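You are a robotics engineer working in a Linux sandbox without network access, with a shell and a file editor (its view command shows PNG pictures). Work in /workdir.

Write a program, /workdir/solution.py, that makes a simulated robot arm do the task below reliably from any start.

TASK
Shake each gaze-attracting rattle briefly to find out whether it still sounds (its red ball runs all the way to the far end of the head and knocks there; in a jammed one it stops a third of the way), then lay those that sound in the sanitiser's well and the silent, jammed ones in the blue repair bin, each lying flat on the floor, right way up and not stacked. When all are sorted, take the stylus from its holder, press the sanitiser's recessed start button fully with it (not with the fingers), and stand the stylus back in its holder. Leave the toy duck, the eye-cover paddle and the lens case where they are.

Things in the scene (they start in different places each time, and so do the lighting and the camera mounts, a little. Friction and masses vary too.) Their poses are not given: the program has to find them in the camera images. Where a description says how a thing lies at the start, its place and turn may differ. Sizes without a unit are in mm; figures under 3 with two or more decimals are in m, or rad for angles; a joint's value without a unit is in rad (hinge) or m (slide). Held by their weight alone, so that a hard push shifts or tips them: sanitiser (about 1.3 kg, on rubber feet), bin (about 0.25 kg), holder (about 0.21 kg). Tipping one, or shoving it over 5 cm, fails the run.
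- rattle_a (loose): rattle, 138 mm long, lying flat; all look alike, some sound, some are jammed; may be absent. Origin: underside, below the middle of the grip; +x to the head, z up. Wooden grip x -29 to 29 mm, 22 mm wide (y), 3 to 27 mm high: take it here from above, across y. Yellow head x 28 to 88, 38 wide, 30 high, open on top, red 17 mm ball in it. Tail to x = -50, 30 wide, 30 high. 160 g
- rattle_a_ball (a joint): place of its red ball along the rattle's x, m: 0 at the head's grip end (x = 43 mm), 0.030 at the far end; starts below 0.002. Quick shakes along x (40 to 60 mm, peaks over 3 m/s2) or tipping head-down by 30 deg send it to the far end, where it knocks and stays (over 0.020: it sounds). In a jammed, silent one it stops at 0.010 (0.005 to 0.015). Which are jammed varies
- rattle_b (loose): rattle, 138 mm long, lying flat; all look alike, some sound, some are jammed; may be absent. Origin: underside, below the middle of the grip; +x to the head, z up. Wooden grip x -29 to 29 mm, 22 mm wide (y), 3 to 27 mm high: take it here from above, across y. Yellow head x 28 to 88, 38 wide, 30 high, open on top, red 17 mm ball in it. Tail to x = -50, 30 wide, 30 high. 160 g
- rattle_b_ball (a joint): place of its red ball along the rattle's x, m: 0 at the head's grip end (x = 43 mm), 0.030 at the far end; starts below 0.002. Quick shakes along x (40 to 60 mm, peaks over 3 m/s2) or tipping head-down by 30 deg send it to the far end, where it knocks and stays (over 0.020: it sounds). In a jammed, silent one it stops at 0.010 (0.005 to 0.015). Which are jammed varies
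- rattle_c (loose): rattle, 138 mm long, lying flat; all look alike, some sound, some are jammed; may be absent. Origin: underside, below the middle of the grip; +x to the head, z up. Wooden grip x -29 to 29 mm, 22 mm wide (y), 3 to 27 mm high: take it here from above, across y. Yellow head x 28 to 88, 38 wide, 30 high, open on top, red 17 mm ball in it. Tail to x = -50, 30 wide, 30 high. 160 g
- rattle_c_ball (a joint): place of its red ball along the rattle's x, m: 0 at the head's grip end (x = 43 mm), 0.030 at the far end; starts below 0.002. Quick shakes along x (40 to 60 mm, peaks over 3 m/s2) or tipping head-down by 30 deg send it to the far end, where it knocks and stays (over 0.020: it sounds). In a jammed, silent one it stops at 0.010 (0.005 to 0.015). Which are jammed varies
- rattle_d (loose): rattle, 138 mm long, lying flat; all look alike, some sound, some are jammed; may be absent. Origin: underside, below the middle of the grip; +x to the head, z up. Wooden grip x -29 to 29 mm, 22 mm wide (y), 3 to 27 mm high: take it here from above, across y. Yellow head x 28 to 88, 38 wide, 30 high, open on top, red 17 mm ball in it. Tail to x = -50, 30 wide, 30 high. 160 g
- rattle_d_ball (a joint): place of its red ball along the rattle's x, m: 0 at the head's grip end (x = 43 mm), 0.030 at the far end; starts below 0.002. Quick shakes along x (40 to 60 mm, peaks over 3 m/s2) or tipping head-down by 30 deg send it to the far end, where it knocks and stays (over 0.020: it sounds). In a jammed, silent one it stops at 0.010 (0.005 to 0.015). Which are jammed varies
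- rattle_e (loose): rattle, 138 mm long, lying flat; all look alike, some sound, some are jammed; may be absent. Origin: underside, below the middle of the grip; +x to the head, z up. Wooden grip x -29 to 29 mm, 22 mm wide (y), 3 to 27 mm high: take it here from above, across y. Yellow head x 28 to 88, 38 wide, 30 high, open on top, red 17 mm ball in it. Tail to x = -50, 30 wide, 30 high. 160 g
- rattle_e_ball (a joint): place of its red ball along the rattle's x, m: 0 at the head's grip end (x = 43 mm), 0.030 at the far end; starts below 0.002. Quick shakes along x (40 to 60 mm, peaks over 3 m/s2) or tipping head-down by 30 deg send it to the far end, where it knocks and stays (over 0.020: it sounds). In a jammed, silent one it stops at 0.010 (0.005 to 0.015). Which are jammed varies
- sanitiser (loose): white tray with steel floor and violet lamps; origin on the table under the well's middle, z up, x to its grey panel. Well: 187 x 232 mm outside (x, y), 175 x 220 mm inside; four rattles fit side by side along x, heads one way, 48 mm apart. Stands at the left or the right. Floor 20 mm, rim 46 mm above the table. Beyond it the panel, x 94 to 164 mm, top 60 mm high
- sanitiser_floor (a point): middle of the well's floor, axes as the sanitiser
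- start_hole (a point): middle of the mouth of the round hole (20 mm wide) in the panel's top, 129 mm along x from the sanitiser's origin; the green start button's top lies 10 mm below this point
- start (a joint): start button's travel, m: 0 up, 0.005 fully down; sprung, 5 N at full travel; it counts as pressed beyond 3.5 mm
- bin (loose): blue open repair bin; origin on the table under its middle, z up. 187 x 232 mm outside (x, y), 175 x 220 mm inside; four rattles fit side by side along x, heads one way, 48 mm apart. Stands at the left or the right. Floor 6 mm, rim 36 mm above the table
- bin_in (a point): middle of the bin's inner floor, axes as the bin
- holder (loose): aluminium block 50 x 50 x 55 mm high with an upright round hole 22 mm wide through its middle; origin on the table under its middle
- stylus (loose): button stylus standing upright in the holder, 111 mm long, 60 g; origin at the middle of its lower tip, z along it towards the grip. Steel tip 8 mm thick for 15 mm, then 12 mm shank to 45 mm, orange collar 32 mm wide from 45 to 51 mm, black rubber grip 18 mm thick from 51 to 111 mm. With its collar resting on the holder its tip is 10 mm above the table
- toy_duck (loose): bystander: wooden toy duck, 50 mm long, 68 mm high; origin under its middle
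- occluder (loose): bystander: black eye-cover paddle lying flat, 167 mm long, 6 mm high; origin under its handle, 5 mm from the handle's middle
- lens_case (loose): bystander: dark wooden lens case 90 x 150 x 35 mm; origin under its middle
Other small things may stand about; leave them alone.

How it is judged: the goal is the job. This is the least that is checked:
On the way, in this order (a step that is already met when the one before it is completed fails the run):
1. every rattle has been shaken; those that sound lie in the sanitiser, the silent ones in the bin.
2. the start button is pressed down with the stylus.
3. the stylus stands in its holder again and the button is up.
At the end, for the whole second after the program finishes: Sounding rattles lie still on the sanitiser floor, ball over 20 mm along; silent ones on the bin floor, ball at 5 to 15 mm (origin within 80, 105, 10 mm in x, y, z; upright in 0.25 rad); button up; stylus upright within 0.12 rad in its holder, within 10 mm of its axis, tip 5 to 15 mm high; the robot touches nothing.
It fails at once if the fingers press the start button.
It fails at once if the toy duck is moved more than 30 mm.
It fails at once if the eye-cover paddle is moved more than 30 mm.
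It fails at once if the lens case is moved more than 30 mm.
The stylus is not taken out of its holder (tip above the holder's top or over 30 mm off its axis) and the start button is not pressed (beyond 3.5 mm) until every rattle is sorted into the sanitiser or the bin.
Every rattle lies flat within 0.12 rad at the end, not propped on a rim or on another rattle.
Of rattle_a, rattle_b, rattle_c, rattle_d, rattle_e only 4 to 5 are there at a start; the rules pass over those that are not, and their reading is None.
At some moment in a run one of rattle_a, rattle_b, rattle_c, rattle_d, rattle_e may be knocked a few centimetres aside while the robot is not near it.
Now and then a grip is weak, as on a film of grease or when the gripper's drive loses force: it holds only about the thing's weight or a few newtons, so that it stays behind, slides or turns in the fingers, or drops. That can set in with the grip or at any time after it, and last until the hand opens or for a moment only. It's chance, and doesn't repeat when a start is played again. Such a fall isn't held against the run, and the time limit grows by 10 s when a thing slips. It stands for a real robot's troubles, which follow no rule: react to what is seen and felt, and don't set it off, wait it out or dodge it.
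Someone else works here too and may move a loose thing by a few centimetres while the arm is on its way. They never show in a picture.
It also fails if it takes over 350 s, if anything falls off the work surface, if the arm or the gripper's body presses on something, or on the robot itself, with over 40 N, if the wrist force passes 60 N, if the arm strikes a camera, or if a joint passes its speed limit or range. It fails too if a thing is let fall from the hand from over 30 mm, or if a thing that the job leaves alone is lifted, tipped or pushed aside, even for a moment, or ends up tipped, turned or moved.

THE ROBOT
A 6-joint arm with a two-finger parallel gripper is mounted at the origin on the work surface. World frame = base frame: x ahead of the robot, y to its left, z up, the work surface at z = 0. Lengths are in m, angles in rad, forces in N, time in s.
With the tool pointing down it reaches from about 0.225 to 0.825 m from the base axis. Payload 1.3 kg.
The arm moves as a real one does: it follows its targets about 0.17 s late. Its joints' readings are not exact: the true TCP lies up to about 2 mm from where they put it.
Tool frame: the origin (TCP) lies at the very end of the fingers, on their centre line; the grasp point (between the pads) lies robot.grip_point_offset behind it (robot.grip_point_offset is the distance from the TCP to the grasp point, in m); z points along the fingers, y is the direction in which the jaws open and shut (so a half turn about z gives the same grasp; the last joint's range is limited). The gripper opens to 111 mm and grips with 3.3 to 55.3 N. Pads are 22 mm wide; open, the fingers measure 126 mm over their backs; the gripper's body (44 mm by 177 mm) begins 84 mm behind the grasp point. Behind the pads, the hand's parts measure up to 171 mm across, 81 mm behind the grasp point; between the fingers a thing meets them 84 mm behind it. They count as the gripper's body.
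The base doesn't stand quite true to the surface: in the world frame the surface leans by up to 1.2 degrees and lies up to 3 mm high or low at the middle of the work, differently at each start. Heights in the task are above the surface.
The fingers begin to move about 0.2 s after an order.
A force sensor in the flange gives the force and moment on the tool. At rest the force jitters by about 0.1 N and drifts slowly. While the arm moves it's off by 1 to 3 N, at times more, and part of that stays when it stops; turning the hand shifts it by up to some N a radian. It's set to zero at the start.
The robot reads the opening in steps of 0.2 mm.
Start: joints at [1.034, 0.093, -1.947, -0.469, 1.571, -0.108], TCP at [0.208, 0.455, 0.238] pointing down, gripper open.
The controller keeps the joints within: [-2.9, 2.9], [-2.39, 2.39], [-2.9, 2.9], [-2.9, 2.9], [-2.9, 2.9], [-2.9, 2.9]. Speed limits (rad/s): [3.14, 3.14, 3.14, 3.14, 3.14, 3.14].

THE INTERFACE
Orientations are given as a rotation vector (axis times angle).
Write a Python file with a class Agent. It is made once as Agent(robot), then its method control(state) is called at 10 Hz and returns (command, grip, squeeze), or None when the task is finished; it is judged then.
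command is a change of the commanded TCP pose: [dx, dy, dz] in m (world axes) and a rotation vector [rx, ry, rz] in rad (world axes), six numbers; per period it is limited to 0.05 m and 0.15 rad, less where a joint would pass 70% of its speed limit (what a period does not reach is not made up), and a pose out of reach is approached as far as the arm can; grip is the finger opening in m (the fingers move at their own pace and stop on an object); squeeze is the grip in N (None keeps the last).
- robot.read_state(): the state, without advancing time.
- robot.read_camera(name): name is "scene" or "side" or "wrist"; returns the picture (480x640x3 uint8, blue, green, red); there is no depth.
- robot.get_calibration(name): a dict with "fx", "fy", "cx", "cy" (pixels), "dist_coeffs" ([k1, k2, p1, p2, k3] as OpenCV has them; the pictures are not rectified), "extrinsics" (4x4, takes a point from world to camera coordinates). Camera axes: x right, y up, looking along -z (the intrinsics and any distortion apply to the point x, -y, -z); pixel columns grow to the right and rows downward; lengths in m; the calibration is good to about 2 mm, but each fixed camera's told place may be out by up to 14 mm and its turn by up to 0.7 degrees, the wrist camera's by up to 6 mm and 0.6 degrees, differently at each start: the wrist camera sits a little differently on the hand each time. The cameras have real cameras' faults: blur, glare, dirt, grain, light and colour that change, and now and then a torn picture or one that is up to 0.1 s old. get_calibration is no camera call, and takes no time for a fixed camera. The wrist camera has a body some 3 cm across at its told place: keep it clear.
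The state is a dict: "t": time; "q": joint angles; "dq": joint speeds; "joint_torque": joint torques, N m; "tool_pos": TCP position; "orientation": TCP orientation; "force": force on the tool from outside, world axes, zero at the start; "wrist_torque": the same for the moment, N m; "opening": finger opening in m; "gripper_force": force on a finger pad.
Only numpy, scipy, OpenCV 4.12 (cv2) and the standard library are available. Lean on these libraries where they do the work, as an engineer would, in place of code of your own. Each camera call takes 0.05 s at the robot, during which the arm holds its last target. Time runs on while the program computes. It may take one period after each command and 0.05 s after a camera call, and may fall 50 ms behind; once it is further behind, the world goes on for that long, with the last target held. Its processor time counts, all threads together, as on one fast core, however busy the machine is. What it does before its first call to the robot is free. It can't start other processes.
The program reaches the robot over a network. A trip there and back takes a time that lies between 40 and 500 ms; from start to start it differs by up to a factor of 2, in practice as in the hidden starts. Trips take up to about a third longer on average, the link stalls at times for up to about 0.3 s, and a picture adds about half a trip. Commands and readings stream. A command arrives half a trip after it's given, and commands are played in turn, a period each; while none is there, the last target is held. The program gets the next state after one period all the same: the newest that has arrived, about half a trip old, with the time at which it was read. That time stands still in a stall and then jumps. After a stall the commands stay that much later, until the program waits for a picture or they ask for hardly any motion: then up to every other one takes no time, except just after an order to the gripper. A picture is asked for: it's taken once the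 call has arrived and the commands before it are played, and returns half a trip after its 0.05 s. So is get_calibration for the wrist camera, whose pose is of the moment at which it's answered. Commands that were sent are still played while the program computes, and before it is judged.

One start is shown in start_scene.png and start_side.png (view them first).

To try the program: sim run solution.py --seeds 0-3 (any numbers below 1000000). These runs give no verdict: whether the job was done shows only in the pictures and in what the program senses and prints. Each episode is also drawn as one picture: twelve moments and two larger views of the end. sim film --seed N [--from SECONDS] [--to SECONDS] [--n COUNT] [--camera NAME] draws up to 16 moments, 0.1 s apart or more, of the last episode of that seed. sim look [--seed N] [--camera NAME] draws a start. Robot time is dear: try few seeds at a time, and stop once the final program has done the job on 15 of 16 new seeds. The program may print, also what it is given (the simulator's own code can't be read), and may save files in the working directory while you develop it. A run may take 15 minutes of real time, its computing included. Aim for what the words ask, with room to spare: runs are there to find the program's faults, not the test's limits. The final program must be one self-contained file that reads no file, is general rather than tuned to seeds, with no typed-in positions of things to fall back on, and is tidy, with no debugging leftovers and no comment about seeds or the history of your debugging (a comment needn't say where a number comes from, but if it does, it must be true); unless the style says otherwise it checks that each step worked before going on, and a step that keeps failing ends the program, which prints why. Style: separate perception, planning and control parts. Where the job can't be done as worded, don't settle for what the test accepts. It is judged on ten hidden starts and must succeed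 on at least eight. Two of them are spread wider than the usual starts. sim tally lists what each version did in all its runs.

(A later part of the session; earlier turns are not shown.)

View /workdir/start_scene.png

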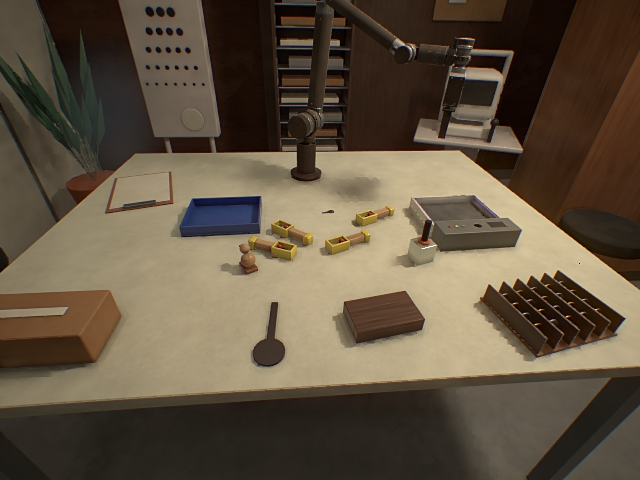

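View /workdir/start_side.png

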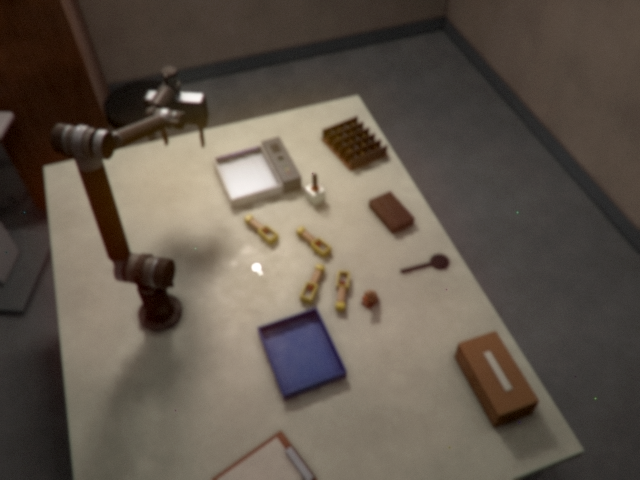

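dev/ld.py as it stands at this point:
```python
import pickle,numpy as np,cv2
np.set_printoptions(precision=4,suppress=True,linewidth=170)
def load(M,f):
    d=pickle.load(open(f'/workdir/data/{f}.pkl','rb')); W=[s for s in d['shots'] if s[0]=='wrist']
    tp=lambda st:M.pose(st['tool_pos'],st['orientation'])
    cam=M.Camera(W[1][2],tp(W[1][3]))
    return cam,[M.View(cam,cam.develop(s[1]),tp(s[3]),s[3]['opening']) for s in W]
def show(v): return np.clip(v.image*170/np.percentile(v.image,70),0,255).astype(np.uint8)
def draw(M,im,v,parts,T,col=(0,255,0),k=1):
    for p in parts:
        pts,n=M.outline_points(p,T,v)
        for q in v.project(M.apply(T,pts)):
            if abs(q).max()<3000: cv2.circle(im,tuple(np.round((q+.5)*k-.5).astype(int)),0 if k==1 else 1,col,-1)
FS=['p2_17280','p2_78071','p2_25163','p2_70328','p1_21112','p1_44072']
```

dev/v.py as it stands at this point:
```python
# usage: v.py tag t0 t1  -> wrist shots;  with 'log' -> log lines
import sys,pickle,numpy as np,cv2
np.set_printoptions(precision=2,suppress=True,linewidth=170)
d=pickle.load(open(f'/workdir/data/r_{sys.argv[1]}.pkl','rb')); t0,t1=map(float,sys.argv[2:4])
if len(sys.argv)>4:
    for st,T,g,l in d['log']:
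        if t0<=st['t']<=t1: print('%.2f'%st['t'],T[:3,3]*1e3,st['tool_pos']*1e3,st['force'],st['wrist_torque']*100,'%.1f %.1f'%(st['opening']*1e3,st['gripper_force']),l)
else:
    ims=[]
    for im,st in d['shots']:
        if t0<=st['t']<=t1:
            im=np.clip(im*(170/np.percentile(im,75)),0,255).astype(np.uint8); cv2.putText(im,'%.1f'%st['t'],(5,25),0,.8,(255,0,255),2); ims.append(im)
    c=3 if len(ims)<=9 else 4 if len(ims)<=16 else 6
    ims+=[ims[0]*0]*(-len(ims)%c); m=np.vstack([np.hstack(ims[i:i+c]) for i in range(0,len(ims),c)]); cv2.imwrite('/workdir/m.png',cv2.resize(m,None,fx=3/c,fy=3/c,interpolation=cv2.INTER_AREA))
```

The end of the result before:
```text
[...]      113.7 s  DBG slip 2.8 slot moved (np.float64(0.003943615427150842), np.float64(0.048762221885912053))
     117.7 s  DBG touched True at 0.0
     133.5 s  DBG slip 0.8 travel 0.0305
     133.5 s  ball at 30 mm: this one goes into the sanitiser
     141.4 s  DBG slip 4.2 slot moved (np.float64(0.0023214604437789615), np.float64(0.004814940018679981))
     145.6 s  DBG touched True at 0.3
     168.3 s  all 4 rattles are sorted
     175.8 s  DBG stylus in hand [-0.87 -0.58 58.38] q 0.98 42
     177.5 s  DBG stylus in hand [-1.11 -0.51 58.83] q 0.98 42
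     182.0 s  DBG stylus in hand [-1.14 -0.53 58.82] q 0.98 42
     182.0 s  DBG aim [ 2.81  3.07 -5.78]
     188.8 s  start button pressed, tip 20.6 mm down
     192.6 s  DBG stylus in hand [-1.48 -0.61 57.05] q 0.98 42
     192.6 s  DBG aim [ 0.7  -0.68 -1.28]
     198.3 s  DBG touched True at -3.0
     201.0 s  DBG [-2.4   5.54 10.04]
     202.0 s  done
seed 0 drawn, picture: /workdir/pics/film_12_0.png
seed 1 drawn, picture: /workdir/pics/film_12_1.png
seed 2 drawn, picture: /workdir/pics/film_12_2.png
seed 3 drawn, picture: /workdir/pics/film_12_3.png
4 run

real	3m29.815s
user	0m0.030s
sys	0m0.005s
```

```bash
cd /workdir; cat >> dev/ld.py <<'E'
class Run:
    def __init__(s,M,tag):
        s.M=M; s.d=d=pickle.load(open(f'/workdir/data/r_{tag}.pkl','rb')); k,st=d['cal']
        s.cam=M.Camera(k,M.pose(st['tool_pos'],st['orientation'])); s.cam.mount=d['mount']
        s.V=[]; 
        for im,st in d['shots']:
            v=M.View(s.cam,s.cam.develop(im),M.pose(st['tool_pos'],st['orientation']),st['opening']); v.t=st['t']; s.V.append(v)
    def at(s,t): return min(s.V,key=lambda v:abs(v.t-t))
def sheet(ims,c=3,f=1):
    ims=list(ims)+[ims[0]*0]*(-len(ims)%c); m=np.vstack([np.hstack(ims[i:i+c]) for i in range(0,len(ims),c)]); cv2.imwrite('/workdir/m.png',cv2.resize(m,None,fx=f,fy=f,interpolation=cv2.INTER_AREA))
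E
cat > dev/b1.py <<'E'
import sys; sys.path.insert(0,'dev')
import per as M; from per import *; from ld import *
ims=[]
for tag,ts in [('21112',(57.3,63.3,65.3)),('44072',(53,57.2,65)),('17280',(105,108.2,112.4)),('78071',(55.5,59.5,192.6))]:
    r=Run(M,tag)
    for t in ts:
        v=r.at(t); im=show(v); E=v.tool@inv(rattle_grasp(.012,0,False)); f=fit_held_rattle(v,E,(.012,0,.015)); d=inv(E)@f.pose
        print(tag,v.t,f.quality,f.seen,d[:3,3]*1e3,rotvec_of(d)); draw(M,im,v,RATTLE,f.pose); ims.append(im)
sheet(ims)
E
python3 dev/b1.py; python3 dev/v.py 78071 59.4 62 log
```

View /workdir/m.png

```text
21112 57.275 0.9694656488549618 131 [-0.6428 -0.213   1.7779] [0.0006 0.0255 0.0013]
21112 63.325 0.8602941176470589 136 [0.3499 0.5762 2.5319] [-0.0025 -0.0046 -0.005 ]
21112 65.3083 0.9541984732824428 131 [-1.1926  0.0021 -6.5852] [ 0.0003  0.0333 -0.0077]
44072 54.1167 0.8201438848920863 139 [ 2.8639 -0.0346  1.6981] [ 0.0002  0.2132 -0.0047]
44072 57.2 0.8478260869565217 138 [2.7272 0.0042 1.2303] [ 0.0018  0.2461 -0.0029]
44072 65.625 0.9219858156028369 141 [3.0502 0.2324 0.2285] [-0.0006  0.2023 -0.0075]
17280 105.2917 0.7906976744186046 129 [ 2.1015  0.158  -3.0215] [-0.0001 -0.0648 -0.0025]
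17280 108.1917 0.765625 128 [ 1.9091  0.0968 -2.5075] [-0.0003 -0.0574 -0.0019]
17280 112.3667 0.968503937007874 127 [ 0.216  -0.2816  5.8937] [ 0.0007  0.0122 -0.0026]
78071 55.5083 0.9846153846153847 130 [ 0.1705  0.0551 -2.1258] [ 0.0001 -0.0258 -0.0014]
78071 59.475 0.8939393939393939 132 [ 0.3127 -0.2415  1.5914] [ 0.0009 -0.0116 -0.0014]
78071 192.625 0.08108108108108109 185 [ 28.0063  -0.0218 -10.0041] [0.0002 0.0809 0.0033]
59.78 [336.32 300.99  55.62] [336.96 300.16  55.64] [ 0.2  -1.88 -2.77] [-3.31 -0.66 -1.69] 21.9 44.7 True
59.88 [336.08 301.3   55.62] [336.9  300.2   55.64] [ 0.52 -2.4  -2.62] [-5.44 -2.55 -1.78] 21.9 44.7 True
59.98 [335.83 301.6   55.62] [336.55 300.59  55.63] [ 0.59 -2.49 -2.27] [-5.83 -1.66 -1.93] 21.9 44.7 True
60.08 [335.59 301.9   55.62] [337.06 301.35  56.04] [ 0.75 -1.91 -3.17] [-1.77 -2.93 -1.76] 21.9 44.7 True
60.18 [335.59 301.9   55.62] [337.63 302.12  56.47] [ 0.72 -1.78 -3.34] [-3.79  0.27 -1.2 ] 21.9 44.7 True
60.28 [335.59 301.9   55.62] [338.26 302.94  57.09] [ 0.47 -1.26 -4.06] [-1.38 -2.44 -1.45] 21.9 44.7 True
60.38 [335.59 301.9   55.62] [337.18 302.66  56.51] [-0.18 -2.09 -3.57] [-4.43  2.36 -1.39] 21.9 44.7 True
60.48 [335.59 301.9   55.62] [336.59 302.39  56.18] [-0.33 -2.16 -2.83] [-4.91  1.28 -1.97] 21.9 44.7 True
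60.58 [335.59 301.9   54.31] [336.19 302.14  55.94] [ 0.28 -1.88 -2.72] [-3.99  0.62 -1.89] 21.9 44.7 True
60.68 [335.59 301.9   51.7 ] [336.   301.99  55.82] [ 0.37 -1.83 -2.97] [-4.02 -0.13 -1.26] 21.9 44.7 True
60.78 [335.59 301.9   47.78] [335.94 301.94  55.78] [ 0.28 -1.74 -2.54] [-5.12  1.55 -1.47] 21.9 44.7 True
60.88 [335.59 301.9   43.87] [335.93 301.91  54.81] [ 0.14 -1.85 -2.37] [-4.98 -0.19 -1.62] 21.9 44.7 True
60.98 [335.59 301.9   39.95] [335.89 301.89  52.73] [ 0.59 -1.65 -2.03] [-4.02 -0.81 -1.81] 21.9 44.7 True
61.08 [335.59 301.9   36.03] [335.79 301.85  49.48] [ 0.08 -1.87 -1.62] [-5.1  -0.16 -2.38] 21.9 44.7 True
61.18 [335.59 301.9   32.11] [335.74 301.82  45.74] [ 0.38 -1.9  -2.51] [-4.05  0.79 -1.84] 21.9 44.7 True
61.28 [335.59 301.9   28.2 ] [335.74 301.81  41.88] [ 0.26 -1.78 -2.41] [-4.01 -0.25 -1.08] 21.9 44.7 True
61.38 [335.59 301.9   24.28] [335.77 301.81  38.  ] [ 0.29 -1.23 -2.69] [-3.65 -0.18 -0.77] 21.9 44.7 True
61.48 [335.59 301.9   35.97] [337.37 303.    35.97] [-1.27 -2.31  4.17] [-23.84  -2.8   -4.65] 21.9 44.7 True
61.58 [335.59 301.9   37.3 ] [338.97 305.12  34.81] [-3.7  -4.5  14.99] [-89.94  19.85 -17.51] 21.9 44.9 True
61.68 [335.59 301.9   39.97] [340.1  306.9   34.77] [-4.36 -5.6  19.02] [-103.71   56.2    -5.69] 21.9 44.9 True
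61.78 [335.59 301.9   43.97] [339.25 305.58  34.95] [ 0.83 -0.72  7.2 ] [ -0.28 -75.37  16.18] 21.9 44.8 True
61.88 [335.59 301.9   47.97] [337.71 302.91  35.53] [ 1.86 -0.41  3.34] [  6.99 -66.38   9.82] 21.9 44.9 True
61.98 [335.59 301.9   51.97] [336.09 300.65  36.25] [ 2.03 -0.83  0.44] [  2.69 -47.51   4.39] 21.9 44.9 True
```

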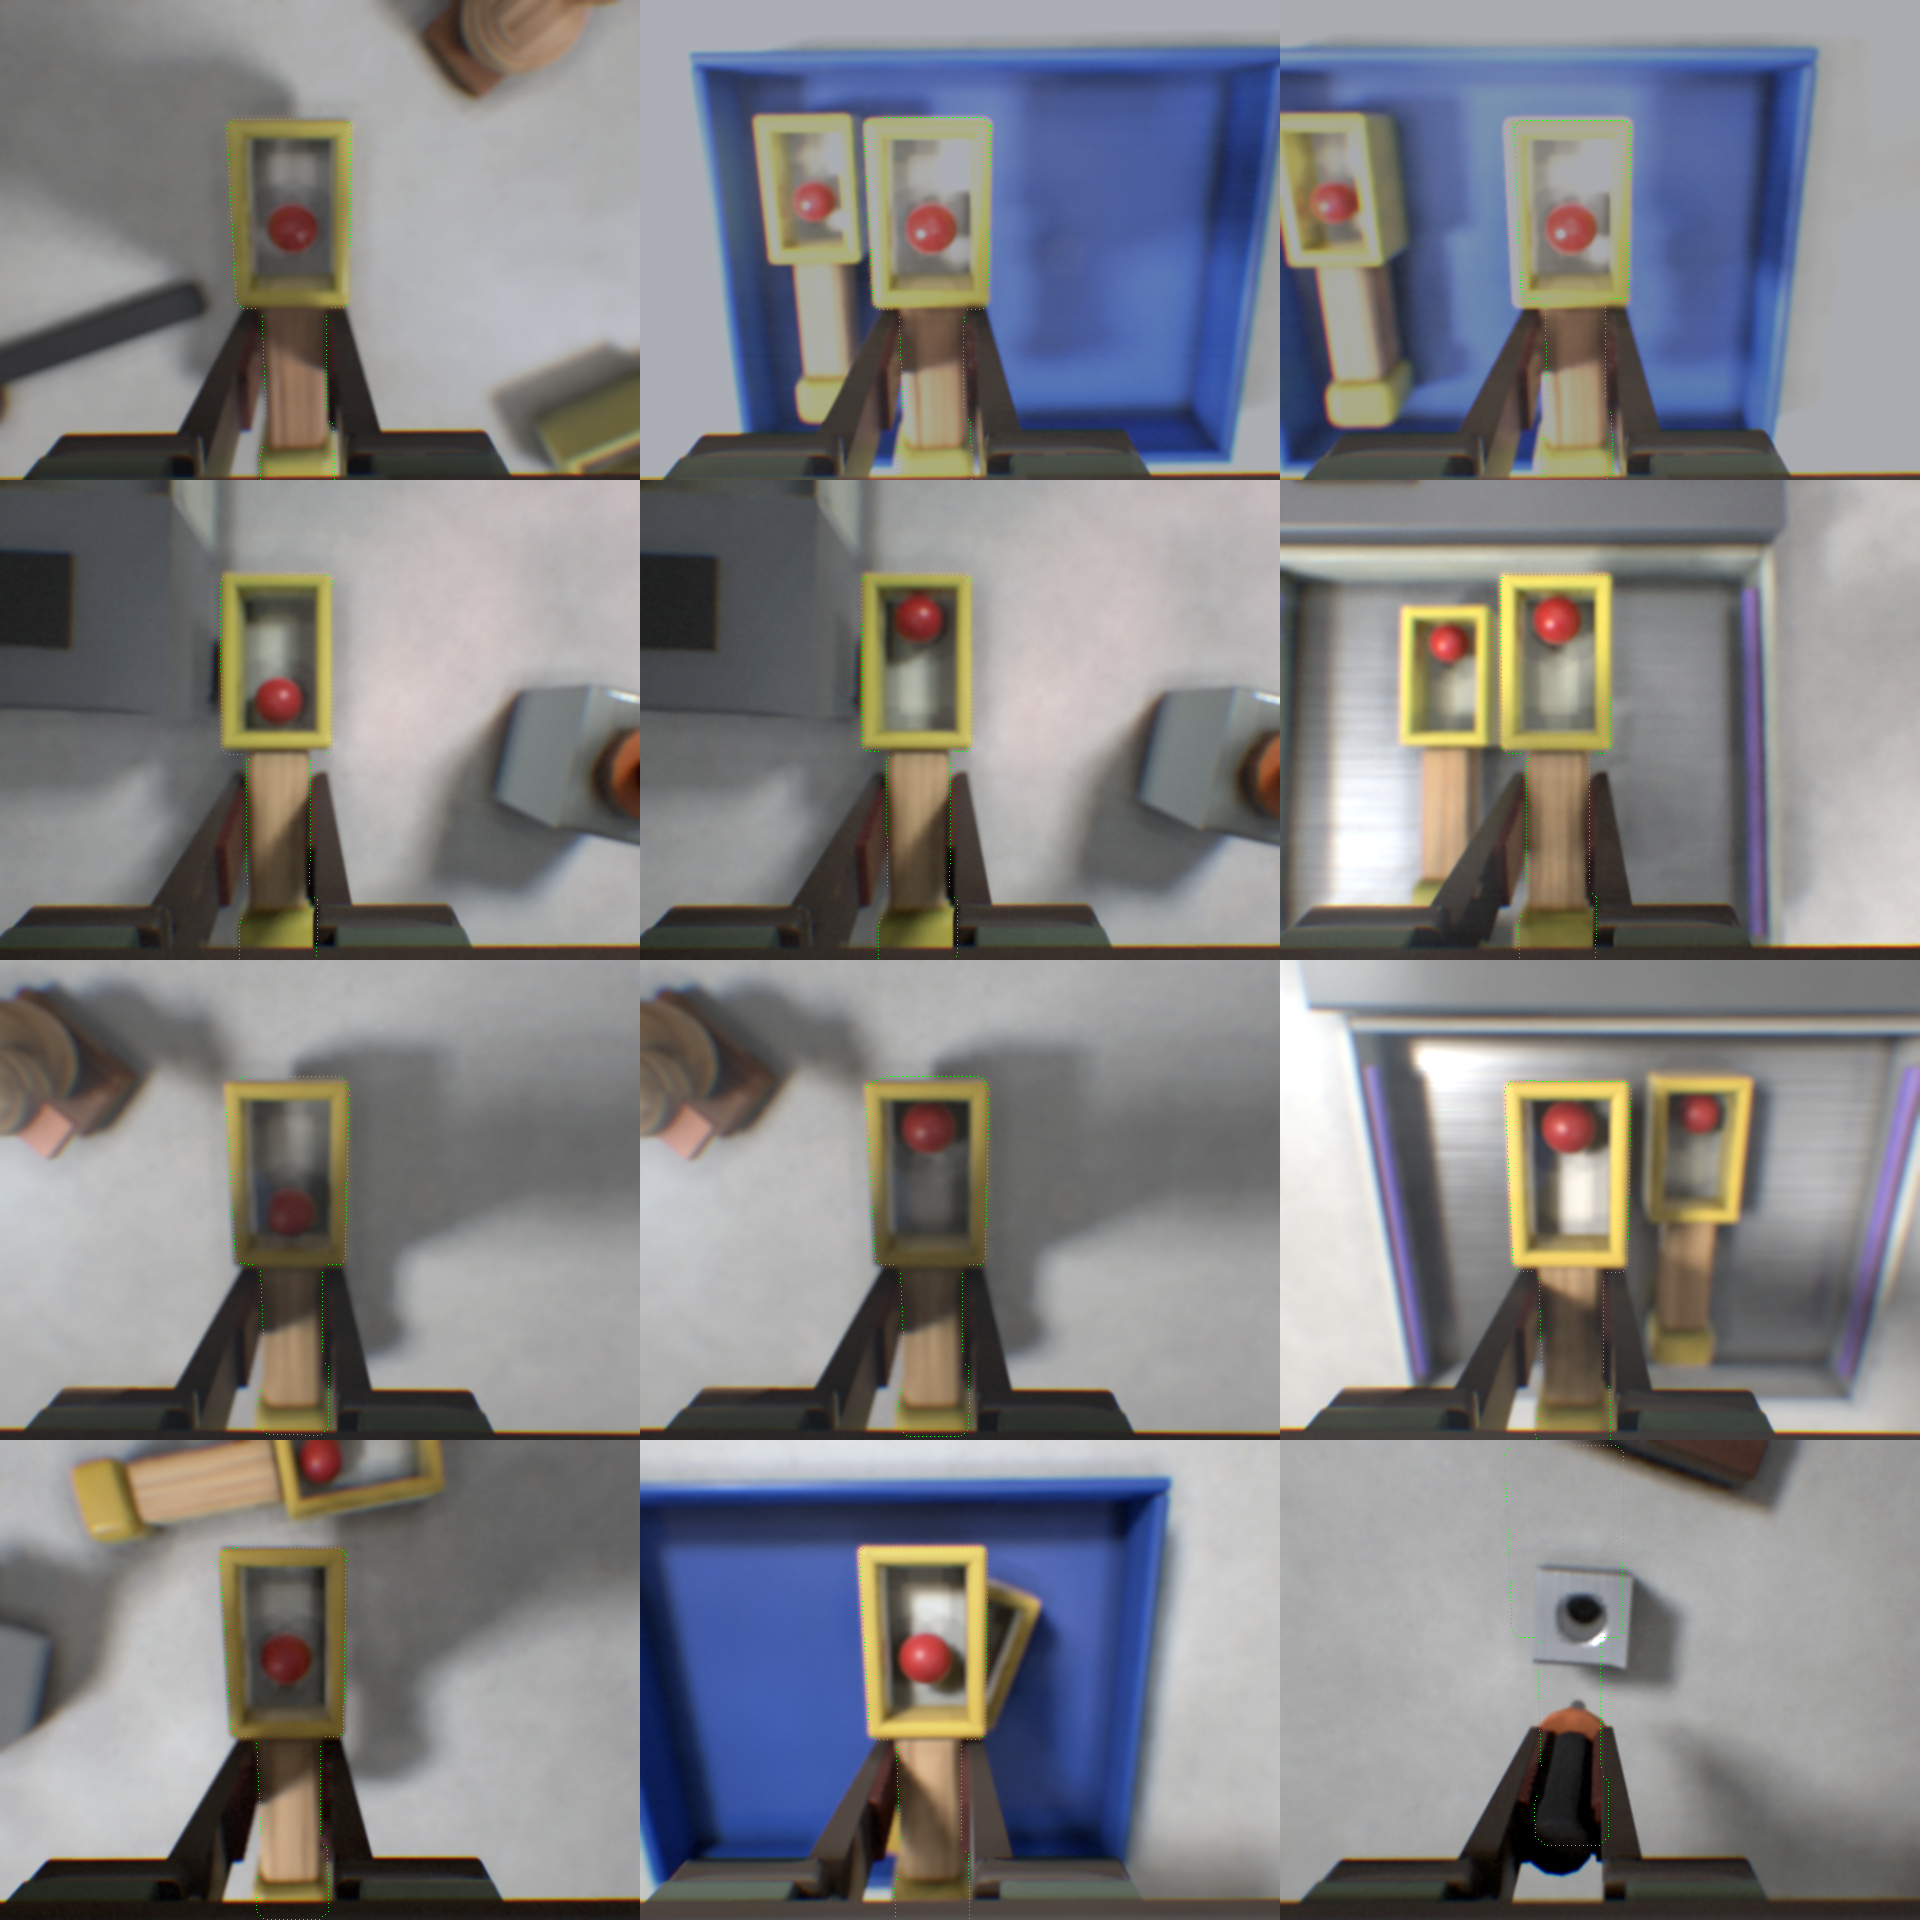

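```bash
cd /workdir; cat > dev/b2.py <<'E'
import sys; sys.path.insert(0,'dev')
import per as M; from per import *; from ld import *
np.set_printoptions(precision=1)
G=[]
for tag in ['25163','21112','44072','17280','78071']:
    r=Run(M,tag); g=[]
    for v in r.V:
        if .020<v.opening<.024: g.append(v)
        elif g: G.append(g); g=[]
def chan(v,mode):
    b,g,r=cv2.split(v.image.astype('f')); top=np.maximum(np.maximum(r,g),b)+10
    if mode==1: top=cv2.GaussianBlur(top,(0,0),5)
    if mode==2: top=cv2.GaussianBlur(top,(0,0),10)
    if mode==3: top=cv2.GaussianBlur(cv2.dilate(top,np.ones((7,7))),(0,0),3)
    if mode==4:
        top=cv2.GaussianBlur(top,(0,0),5); v.channels={'yellow':np.maximum((g-b)/top,-.15),'warm':np.maximum(r-b,0)/top}; return
    v.channels={'yellow':np.maximum(g-b,0)/top,'warm':np.maximum(r-b,0)/top}
for mode in range(5):
    out=[];A=[]
    for g in G:
        P=[]
        for v in g:
            chan(v,mode); E=v.tool@inv(rattle_grasp(.012,0,False)); f=fit_held_rattle(v,E,(.012,0,.015)); P.append(apply(inv(E)@f.pose,box((-50,88),(0,),(15,)))*1e3)
        P=np.array(P); out.append(np.linalg.norm(P-P[0],axis=2).max()); A.append(P.mean(0)[:,2]-15)
    print(mode,np.array(out),np.mean(out),np.median(A,0))
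r=Run(M,'17280'); sheet([show(v) for v in r.V if 118<v.t<162],4,.75)
E
python3 dev/b2.py; python3 dev/v.py 78071 194.5 199.5 log
```

View /workdir/m.png

```text
0 [ 1.3  3.5  2.   0.5  1.9  9.   3.   6.7  1.   3.4  1.1  5.1  0.9  2.8  8.4  2.4 12.8  6.   4.2  2.5  3.   4. ] 3.8794970322431777 [0.8 1.1]
1 [ 1.4  3.6  2.4  0.6  2.4  8.9  3.1  5.4  1.4  1.8  1.2  4.9  0.7  2.3  6.1  2.3 10.9  5.5  4.3  1.7  2.6  4.3] 3.525926035108228 [0.4 0.8]
2 [ 1.5  3.5  2.2  1.1  3.7  9.3  3.2  4.   2.1  2.6  1.2  4.7  0.5  2.5  3.2  1.9 11.4  5.1  3.7  1.7  2.3  4.1] 3.4224861372850417 [0.4 0.5]
3 [ 1.7  3.6  2.   0.7  2.4  9.1  3.3  6.9  1.4  1.   1.2  5.2  0.8  2.3  3.4  1.8 13.   5.5  4.3  1.6  2.7  4.4] 3.573064010521497 [0.4 0.6]
4 [ 2.6  3.6  2.4  1.7  2.7  4.4  4.   4.5  1.4  1.9  1.2  4.6  0.8  2.5  6.8  2.3 11.3  6.1  3.3  3.8  2.6  4.2] 3.5769735562054112 [0.9 1. ]
194.54 [671.49 116.99 120.39] [671.52 117.07 120.4 ] [-0.33 -1.59 -1.06] [-3.3   2.47 -1.18] 17.2 45.0 True
194.64 [671.49 116.99 120.39] [671.53 117.06 120.39] [-0.54 -1.58 -1.2 ] [-3.67  1.59 -1.03] 17.2 45.0 True
194.74 [671.49 116.99 120.39] [671.52 117.07 120.38] [-0.17 -1.71 -1.06] [-4.02  1.72 -1.55] 17.2 45.0 True
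194.84 [671.49 116.99 120.39] [671.52 117.06 120.38] [-0.11 -1.15 -1.14] [-3.48  2.22 -1.04] 17.2 45.0 True
194.94 [671.49 116.99 119.13] [671.52 117.07 120.38] [ 0.07 -1.48 -1.25] [-3.98  2.74 -1.52] 17.2 45.0 True
195.04 [671.49 116.99 116.61] [671.52 117.07 120.37] [-0.13 -1.72 -0.58] [-3.54  2.35 -1.14] 17.2 45.0 True
195.14 [671.49 116.99 112.82] [671.52 117.07 120.38] [-0.15 -1.75 -1.16] [-4.    3.16 -1.5 ] 17.2 45.0 True
195.24 [671.49 116.99 109.04] [671.54 117.07 120.37] [-0.34 -1.76 -0.85] [-3.97  4.47 -1.23] 17.2 45.0 True
195.34 [671.49 116.99 105.25] [671.33 117.05 118.85] [-0.27 -1.31 -1.7 ] [-2.57  3.17 -1.08] 17.2 45.0 True
195.44 [671.49 116.99 101.46] [672.64 117.18 117.56] [ 0.26 -2.15 -1.56] [-4.62  2.47 -2.08] 17.2 45.0 True
195.54 [671.49 116.99  97.68] [674.06 117.31 115.64] [ 0.08 -2.27 -1.24] [-4.48 -0.49 -2.27] 17.2 45.0 True
195.64 [671.49 116.99  93.89] [673.63 117.27 111.54] [ 0.39 -1.32 -1.56] [-3.42  2.75 -0.68] 17.2 45.0 True
195.74 [671.49 116.99  90.11] [672.63 117.17 106.58] [ 0.21 -1.51 -1.6 ] [-3.69  2.98 -0.84] 17.2 45.0 True
195.84 [671.49 116.99  86.32] [672.23 117.15 102.43] [ 0.08 -1.47 -0.93] [-3.78  2.5  -1.17] 17.2 45.0 True
195.94 [671.49 116.99  82.54] [671.93 117.1   98.35] [-0.05 -2.45 -1.33] [-5.04  2.28 -1.97] 17.2 45.0 True
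196.04 [671.49 116.99  78.75] [671.77 117.1   94.43] [ 0.1  -2.57 -1.46] [-3.95  2.59 -1.94] 17.2 45.0 True
196.14 [671.49 116.99  74.96] [671.68 117.09  90.57] [ 0.43 -1.45 -1.36] [-3.66  1.63 -0.8 ] 17.2 45.0 True
196.24 [671.49 116.99  71.18] [671.63 117.08  86.74] [-0.2  -1.3  -1.64] [-3.48  2.65 -1.59] 17.2 45.0 True
196.34 [671.49 116.99  68.66] [671.6  117.08  82.92] [ 0.37 -0.78 -1.73] [-3.31  3.05 -1.17] 17.2 45.0 True
196.44 [671.49 116.99  67.39] [671.59 117.06  79.11] [ 0.03 -0.95 -0.78] [-3.73  2.43 -0.74] 17.2 45.0 True
196.54 [671.49 116.99  67.39] [671.58 117.08  75.32] [ 1.07 -1.81 -1.07] [-3.25  0.81 -1.08] 17.2 45.0 True
196.64 [671.49 116.99  67.39] [671.46 117.05  71.76] [ 0.98 -1.94 -2.26] [-4.19  2.02 -1.64] 17.2 45.0 True
196.74 [671.49 116.99  67.39] [671.44 117.06  69.23] [ 0.64 -2.14 -1.61] [-4.17  2.68 -1.54] 17.2 45.0 True
196.84 [671.49 116.99  67.02] [671.46 117.06  67.94] [ 0.25 -2.11 -1.78] [-3.98  2.29 -1.79] 17.2 45.0 True
196.94 [671.49 116.99  66.27] [671.59 117.08  67.66] [ 0.26 -1.96 -1.77] [-3.81  2.25 -1.45] 17.2 45.0 True
197.04 [671.49 116.99  65.14] [671.62 117.08  67.58] [ 0.2  -1.69 -1.5 ] [-3.68  2.97 -1.15] 17.2 45.0 True
197.14 [671.49 116.99  64.02] [671.63 117.07  67.45] [ 0.09 -1.55 -1.68] [-4.27  2.46 -1.46] 17.2 45.0 True
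197.24 [671.49 116.99  62.89] [671.61 117.09  67.03] [-0.07 -1.45 -1.77] [-3.66  3.2  -0.67] 17.2 45.0 True
197.33 [671.49 116.99  61.77] [671.59 117.06  66.33] [ 0.11 -1.73 -2.05] [-3.25  3.34 -1.53] 17.2 45.0 True
197.44 [671.49 116.99  60.64] [671.54 117.07  65.19] [-0.14 -1.37 -1.4 ] [-3.49  2.77 -1.26] 17.2 45.0 True
197.54 [671.49 116.99  59.52] [671.52 117.07  64.08] [ 0.68 -1.45 -1.75] [-3.51  1.48 -1.52] 17.2 45.0 True
197.63 [671.49 116.99  58.77] [671.53 117.06  63.06] [ 0.81 -1.99 -1.57] [-4.13  2.36 -1.64] 17.2 45.0 True
197.74 [671.49 116.99  58.39] [671.53 117.07  61.85] [ 0.55 -2.57 -1.11] [-3.87  2.11 -1.96] 17.2 45.0 True
197.84 [671.49 116.99  58.39] [671.54 117.06  60.73] [ 0.17 -1.21 -1.36] [-3.88  2.34 -1.47] 17.2 45.0 True
197.93 [671.49 116.99  58.39] [671.99 117.1   60.45] [ 0.42 -1.6  -0.99] [-3.03  3.77 -0.4 ] 17.2 45.0 True
198.04 [671.49 116.99  58.39] [672.48 117.19  60.41] [-0.17 -0.64  1.03] [-1.99 12.29  0.1 ] 17.2 45.0 True
198.14 [671.49 116.99  58.39] [672.73 117.23  60.4 ] [ 0.09 -1.36  1.11] [-1.68 15.45 -0.88] 17.2 45.0 True
198.24 [671.49 116.99  60.4 ] [672.85 117.25  60.4 ] [-0.47 -1.55  2.47] [-2.54 18.56 -0.71] 17.2 45.0 True
198.34 [671.49 116.99  60.4 ] [672.85 117.25  60.37] [ 0.5  -1.4   3.36] [-0.47 10.12 -0.67] 17.2 45.0 False
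198.44 [671.49 116.99  60.4 ] [672.86 117.24  60.36] [ 0.23 -1.4   4.15] [-0.37 14.82 -0.24] 17.2 45.0 False
198.53 [671.49 116.99  60.4 ] [672.85 117.24  60.35] [ 0.32 -1.45  4.28] [-0.28 12.91 -0.26] 17.2 45.0 False
198.63 [671.49 116.99  60.4 ] [672.83 117.24  60.36] [ 1.23 -1.28  3.95] [ 2.26 -6.69 -1.11] 17.2 45.0 False
198.74 [671.49 116.99  60.4 ] [672.54 115.9   60.26] [ 0.68 -1.71  4.21] [-2.43 -6.98 -0.79] 20.5 3.5 False
198.84 [671.49 116.99  60.4 ] [673.21 111.37  60.48] [-0.42 -3.27  6.51] [-20.8   17.44  -1.26] 34.3 4.4 False
198.94 [671.49 116.99  64.96] [673.79 107.72  60.34] [-1.59 -3.08  5.92] [-3.88 30.67  2.19] 42.8 4.6 False
199.04 [671.49 116.99  74.09] [673.89 107.93  60.54] [ 0.17 -2.36  5.94] [-7.81  4.52 -2.05] 43.9 4.4 False
199.14 [671.49 116.99  87.79] [673.87 107.78  60.39] [-0.45 -2.77  6.12] [-3.9  16.48  0.28] 43.9 4.4 False
199.24 [671.49 116.99 106.06] [673.71 107.77  60.47] [ 1.02 -2.74  6.22] [ -0.84 -13.58  -1.95] 43.9 4.4 False
199.34 [671.49 116.99 124.32] [671.17 108.64  60.37] [ 1.78 -2.48  4.11] [  0.07 -19.    -0.7 ] 43.9 3.3 False
199.44 [671.49 116.99 138.02] [665.19 109.96  61.33] [ 0.14 -1.56 -1.71] [-5.    4.2  -2.25] 43.9 0.0 False
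```

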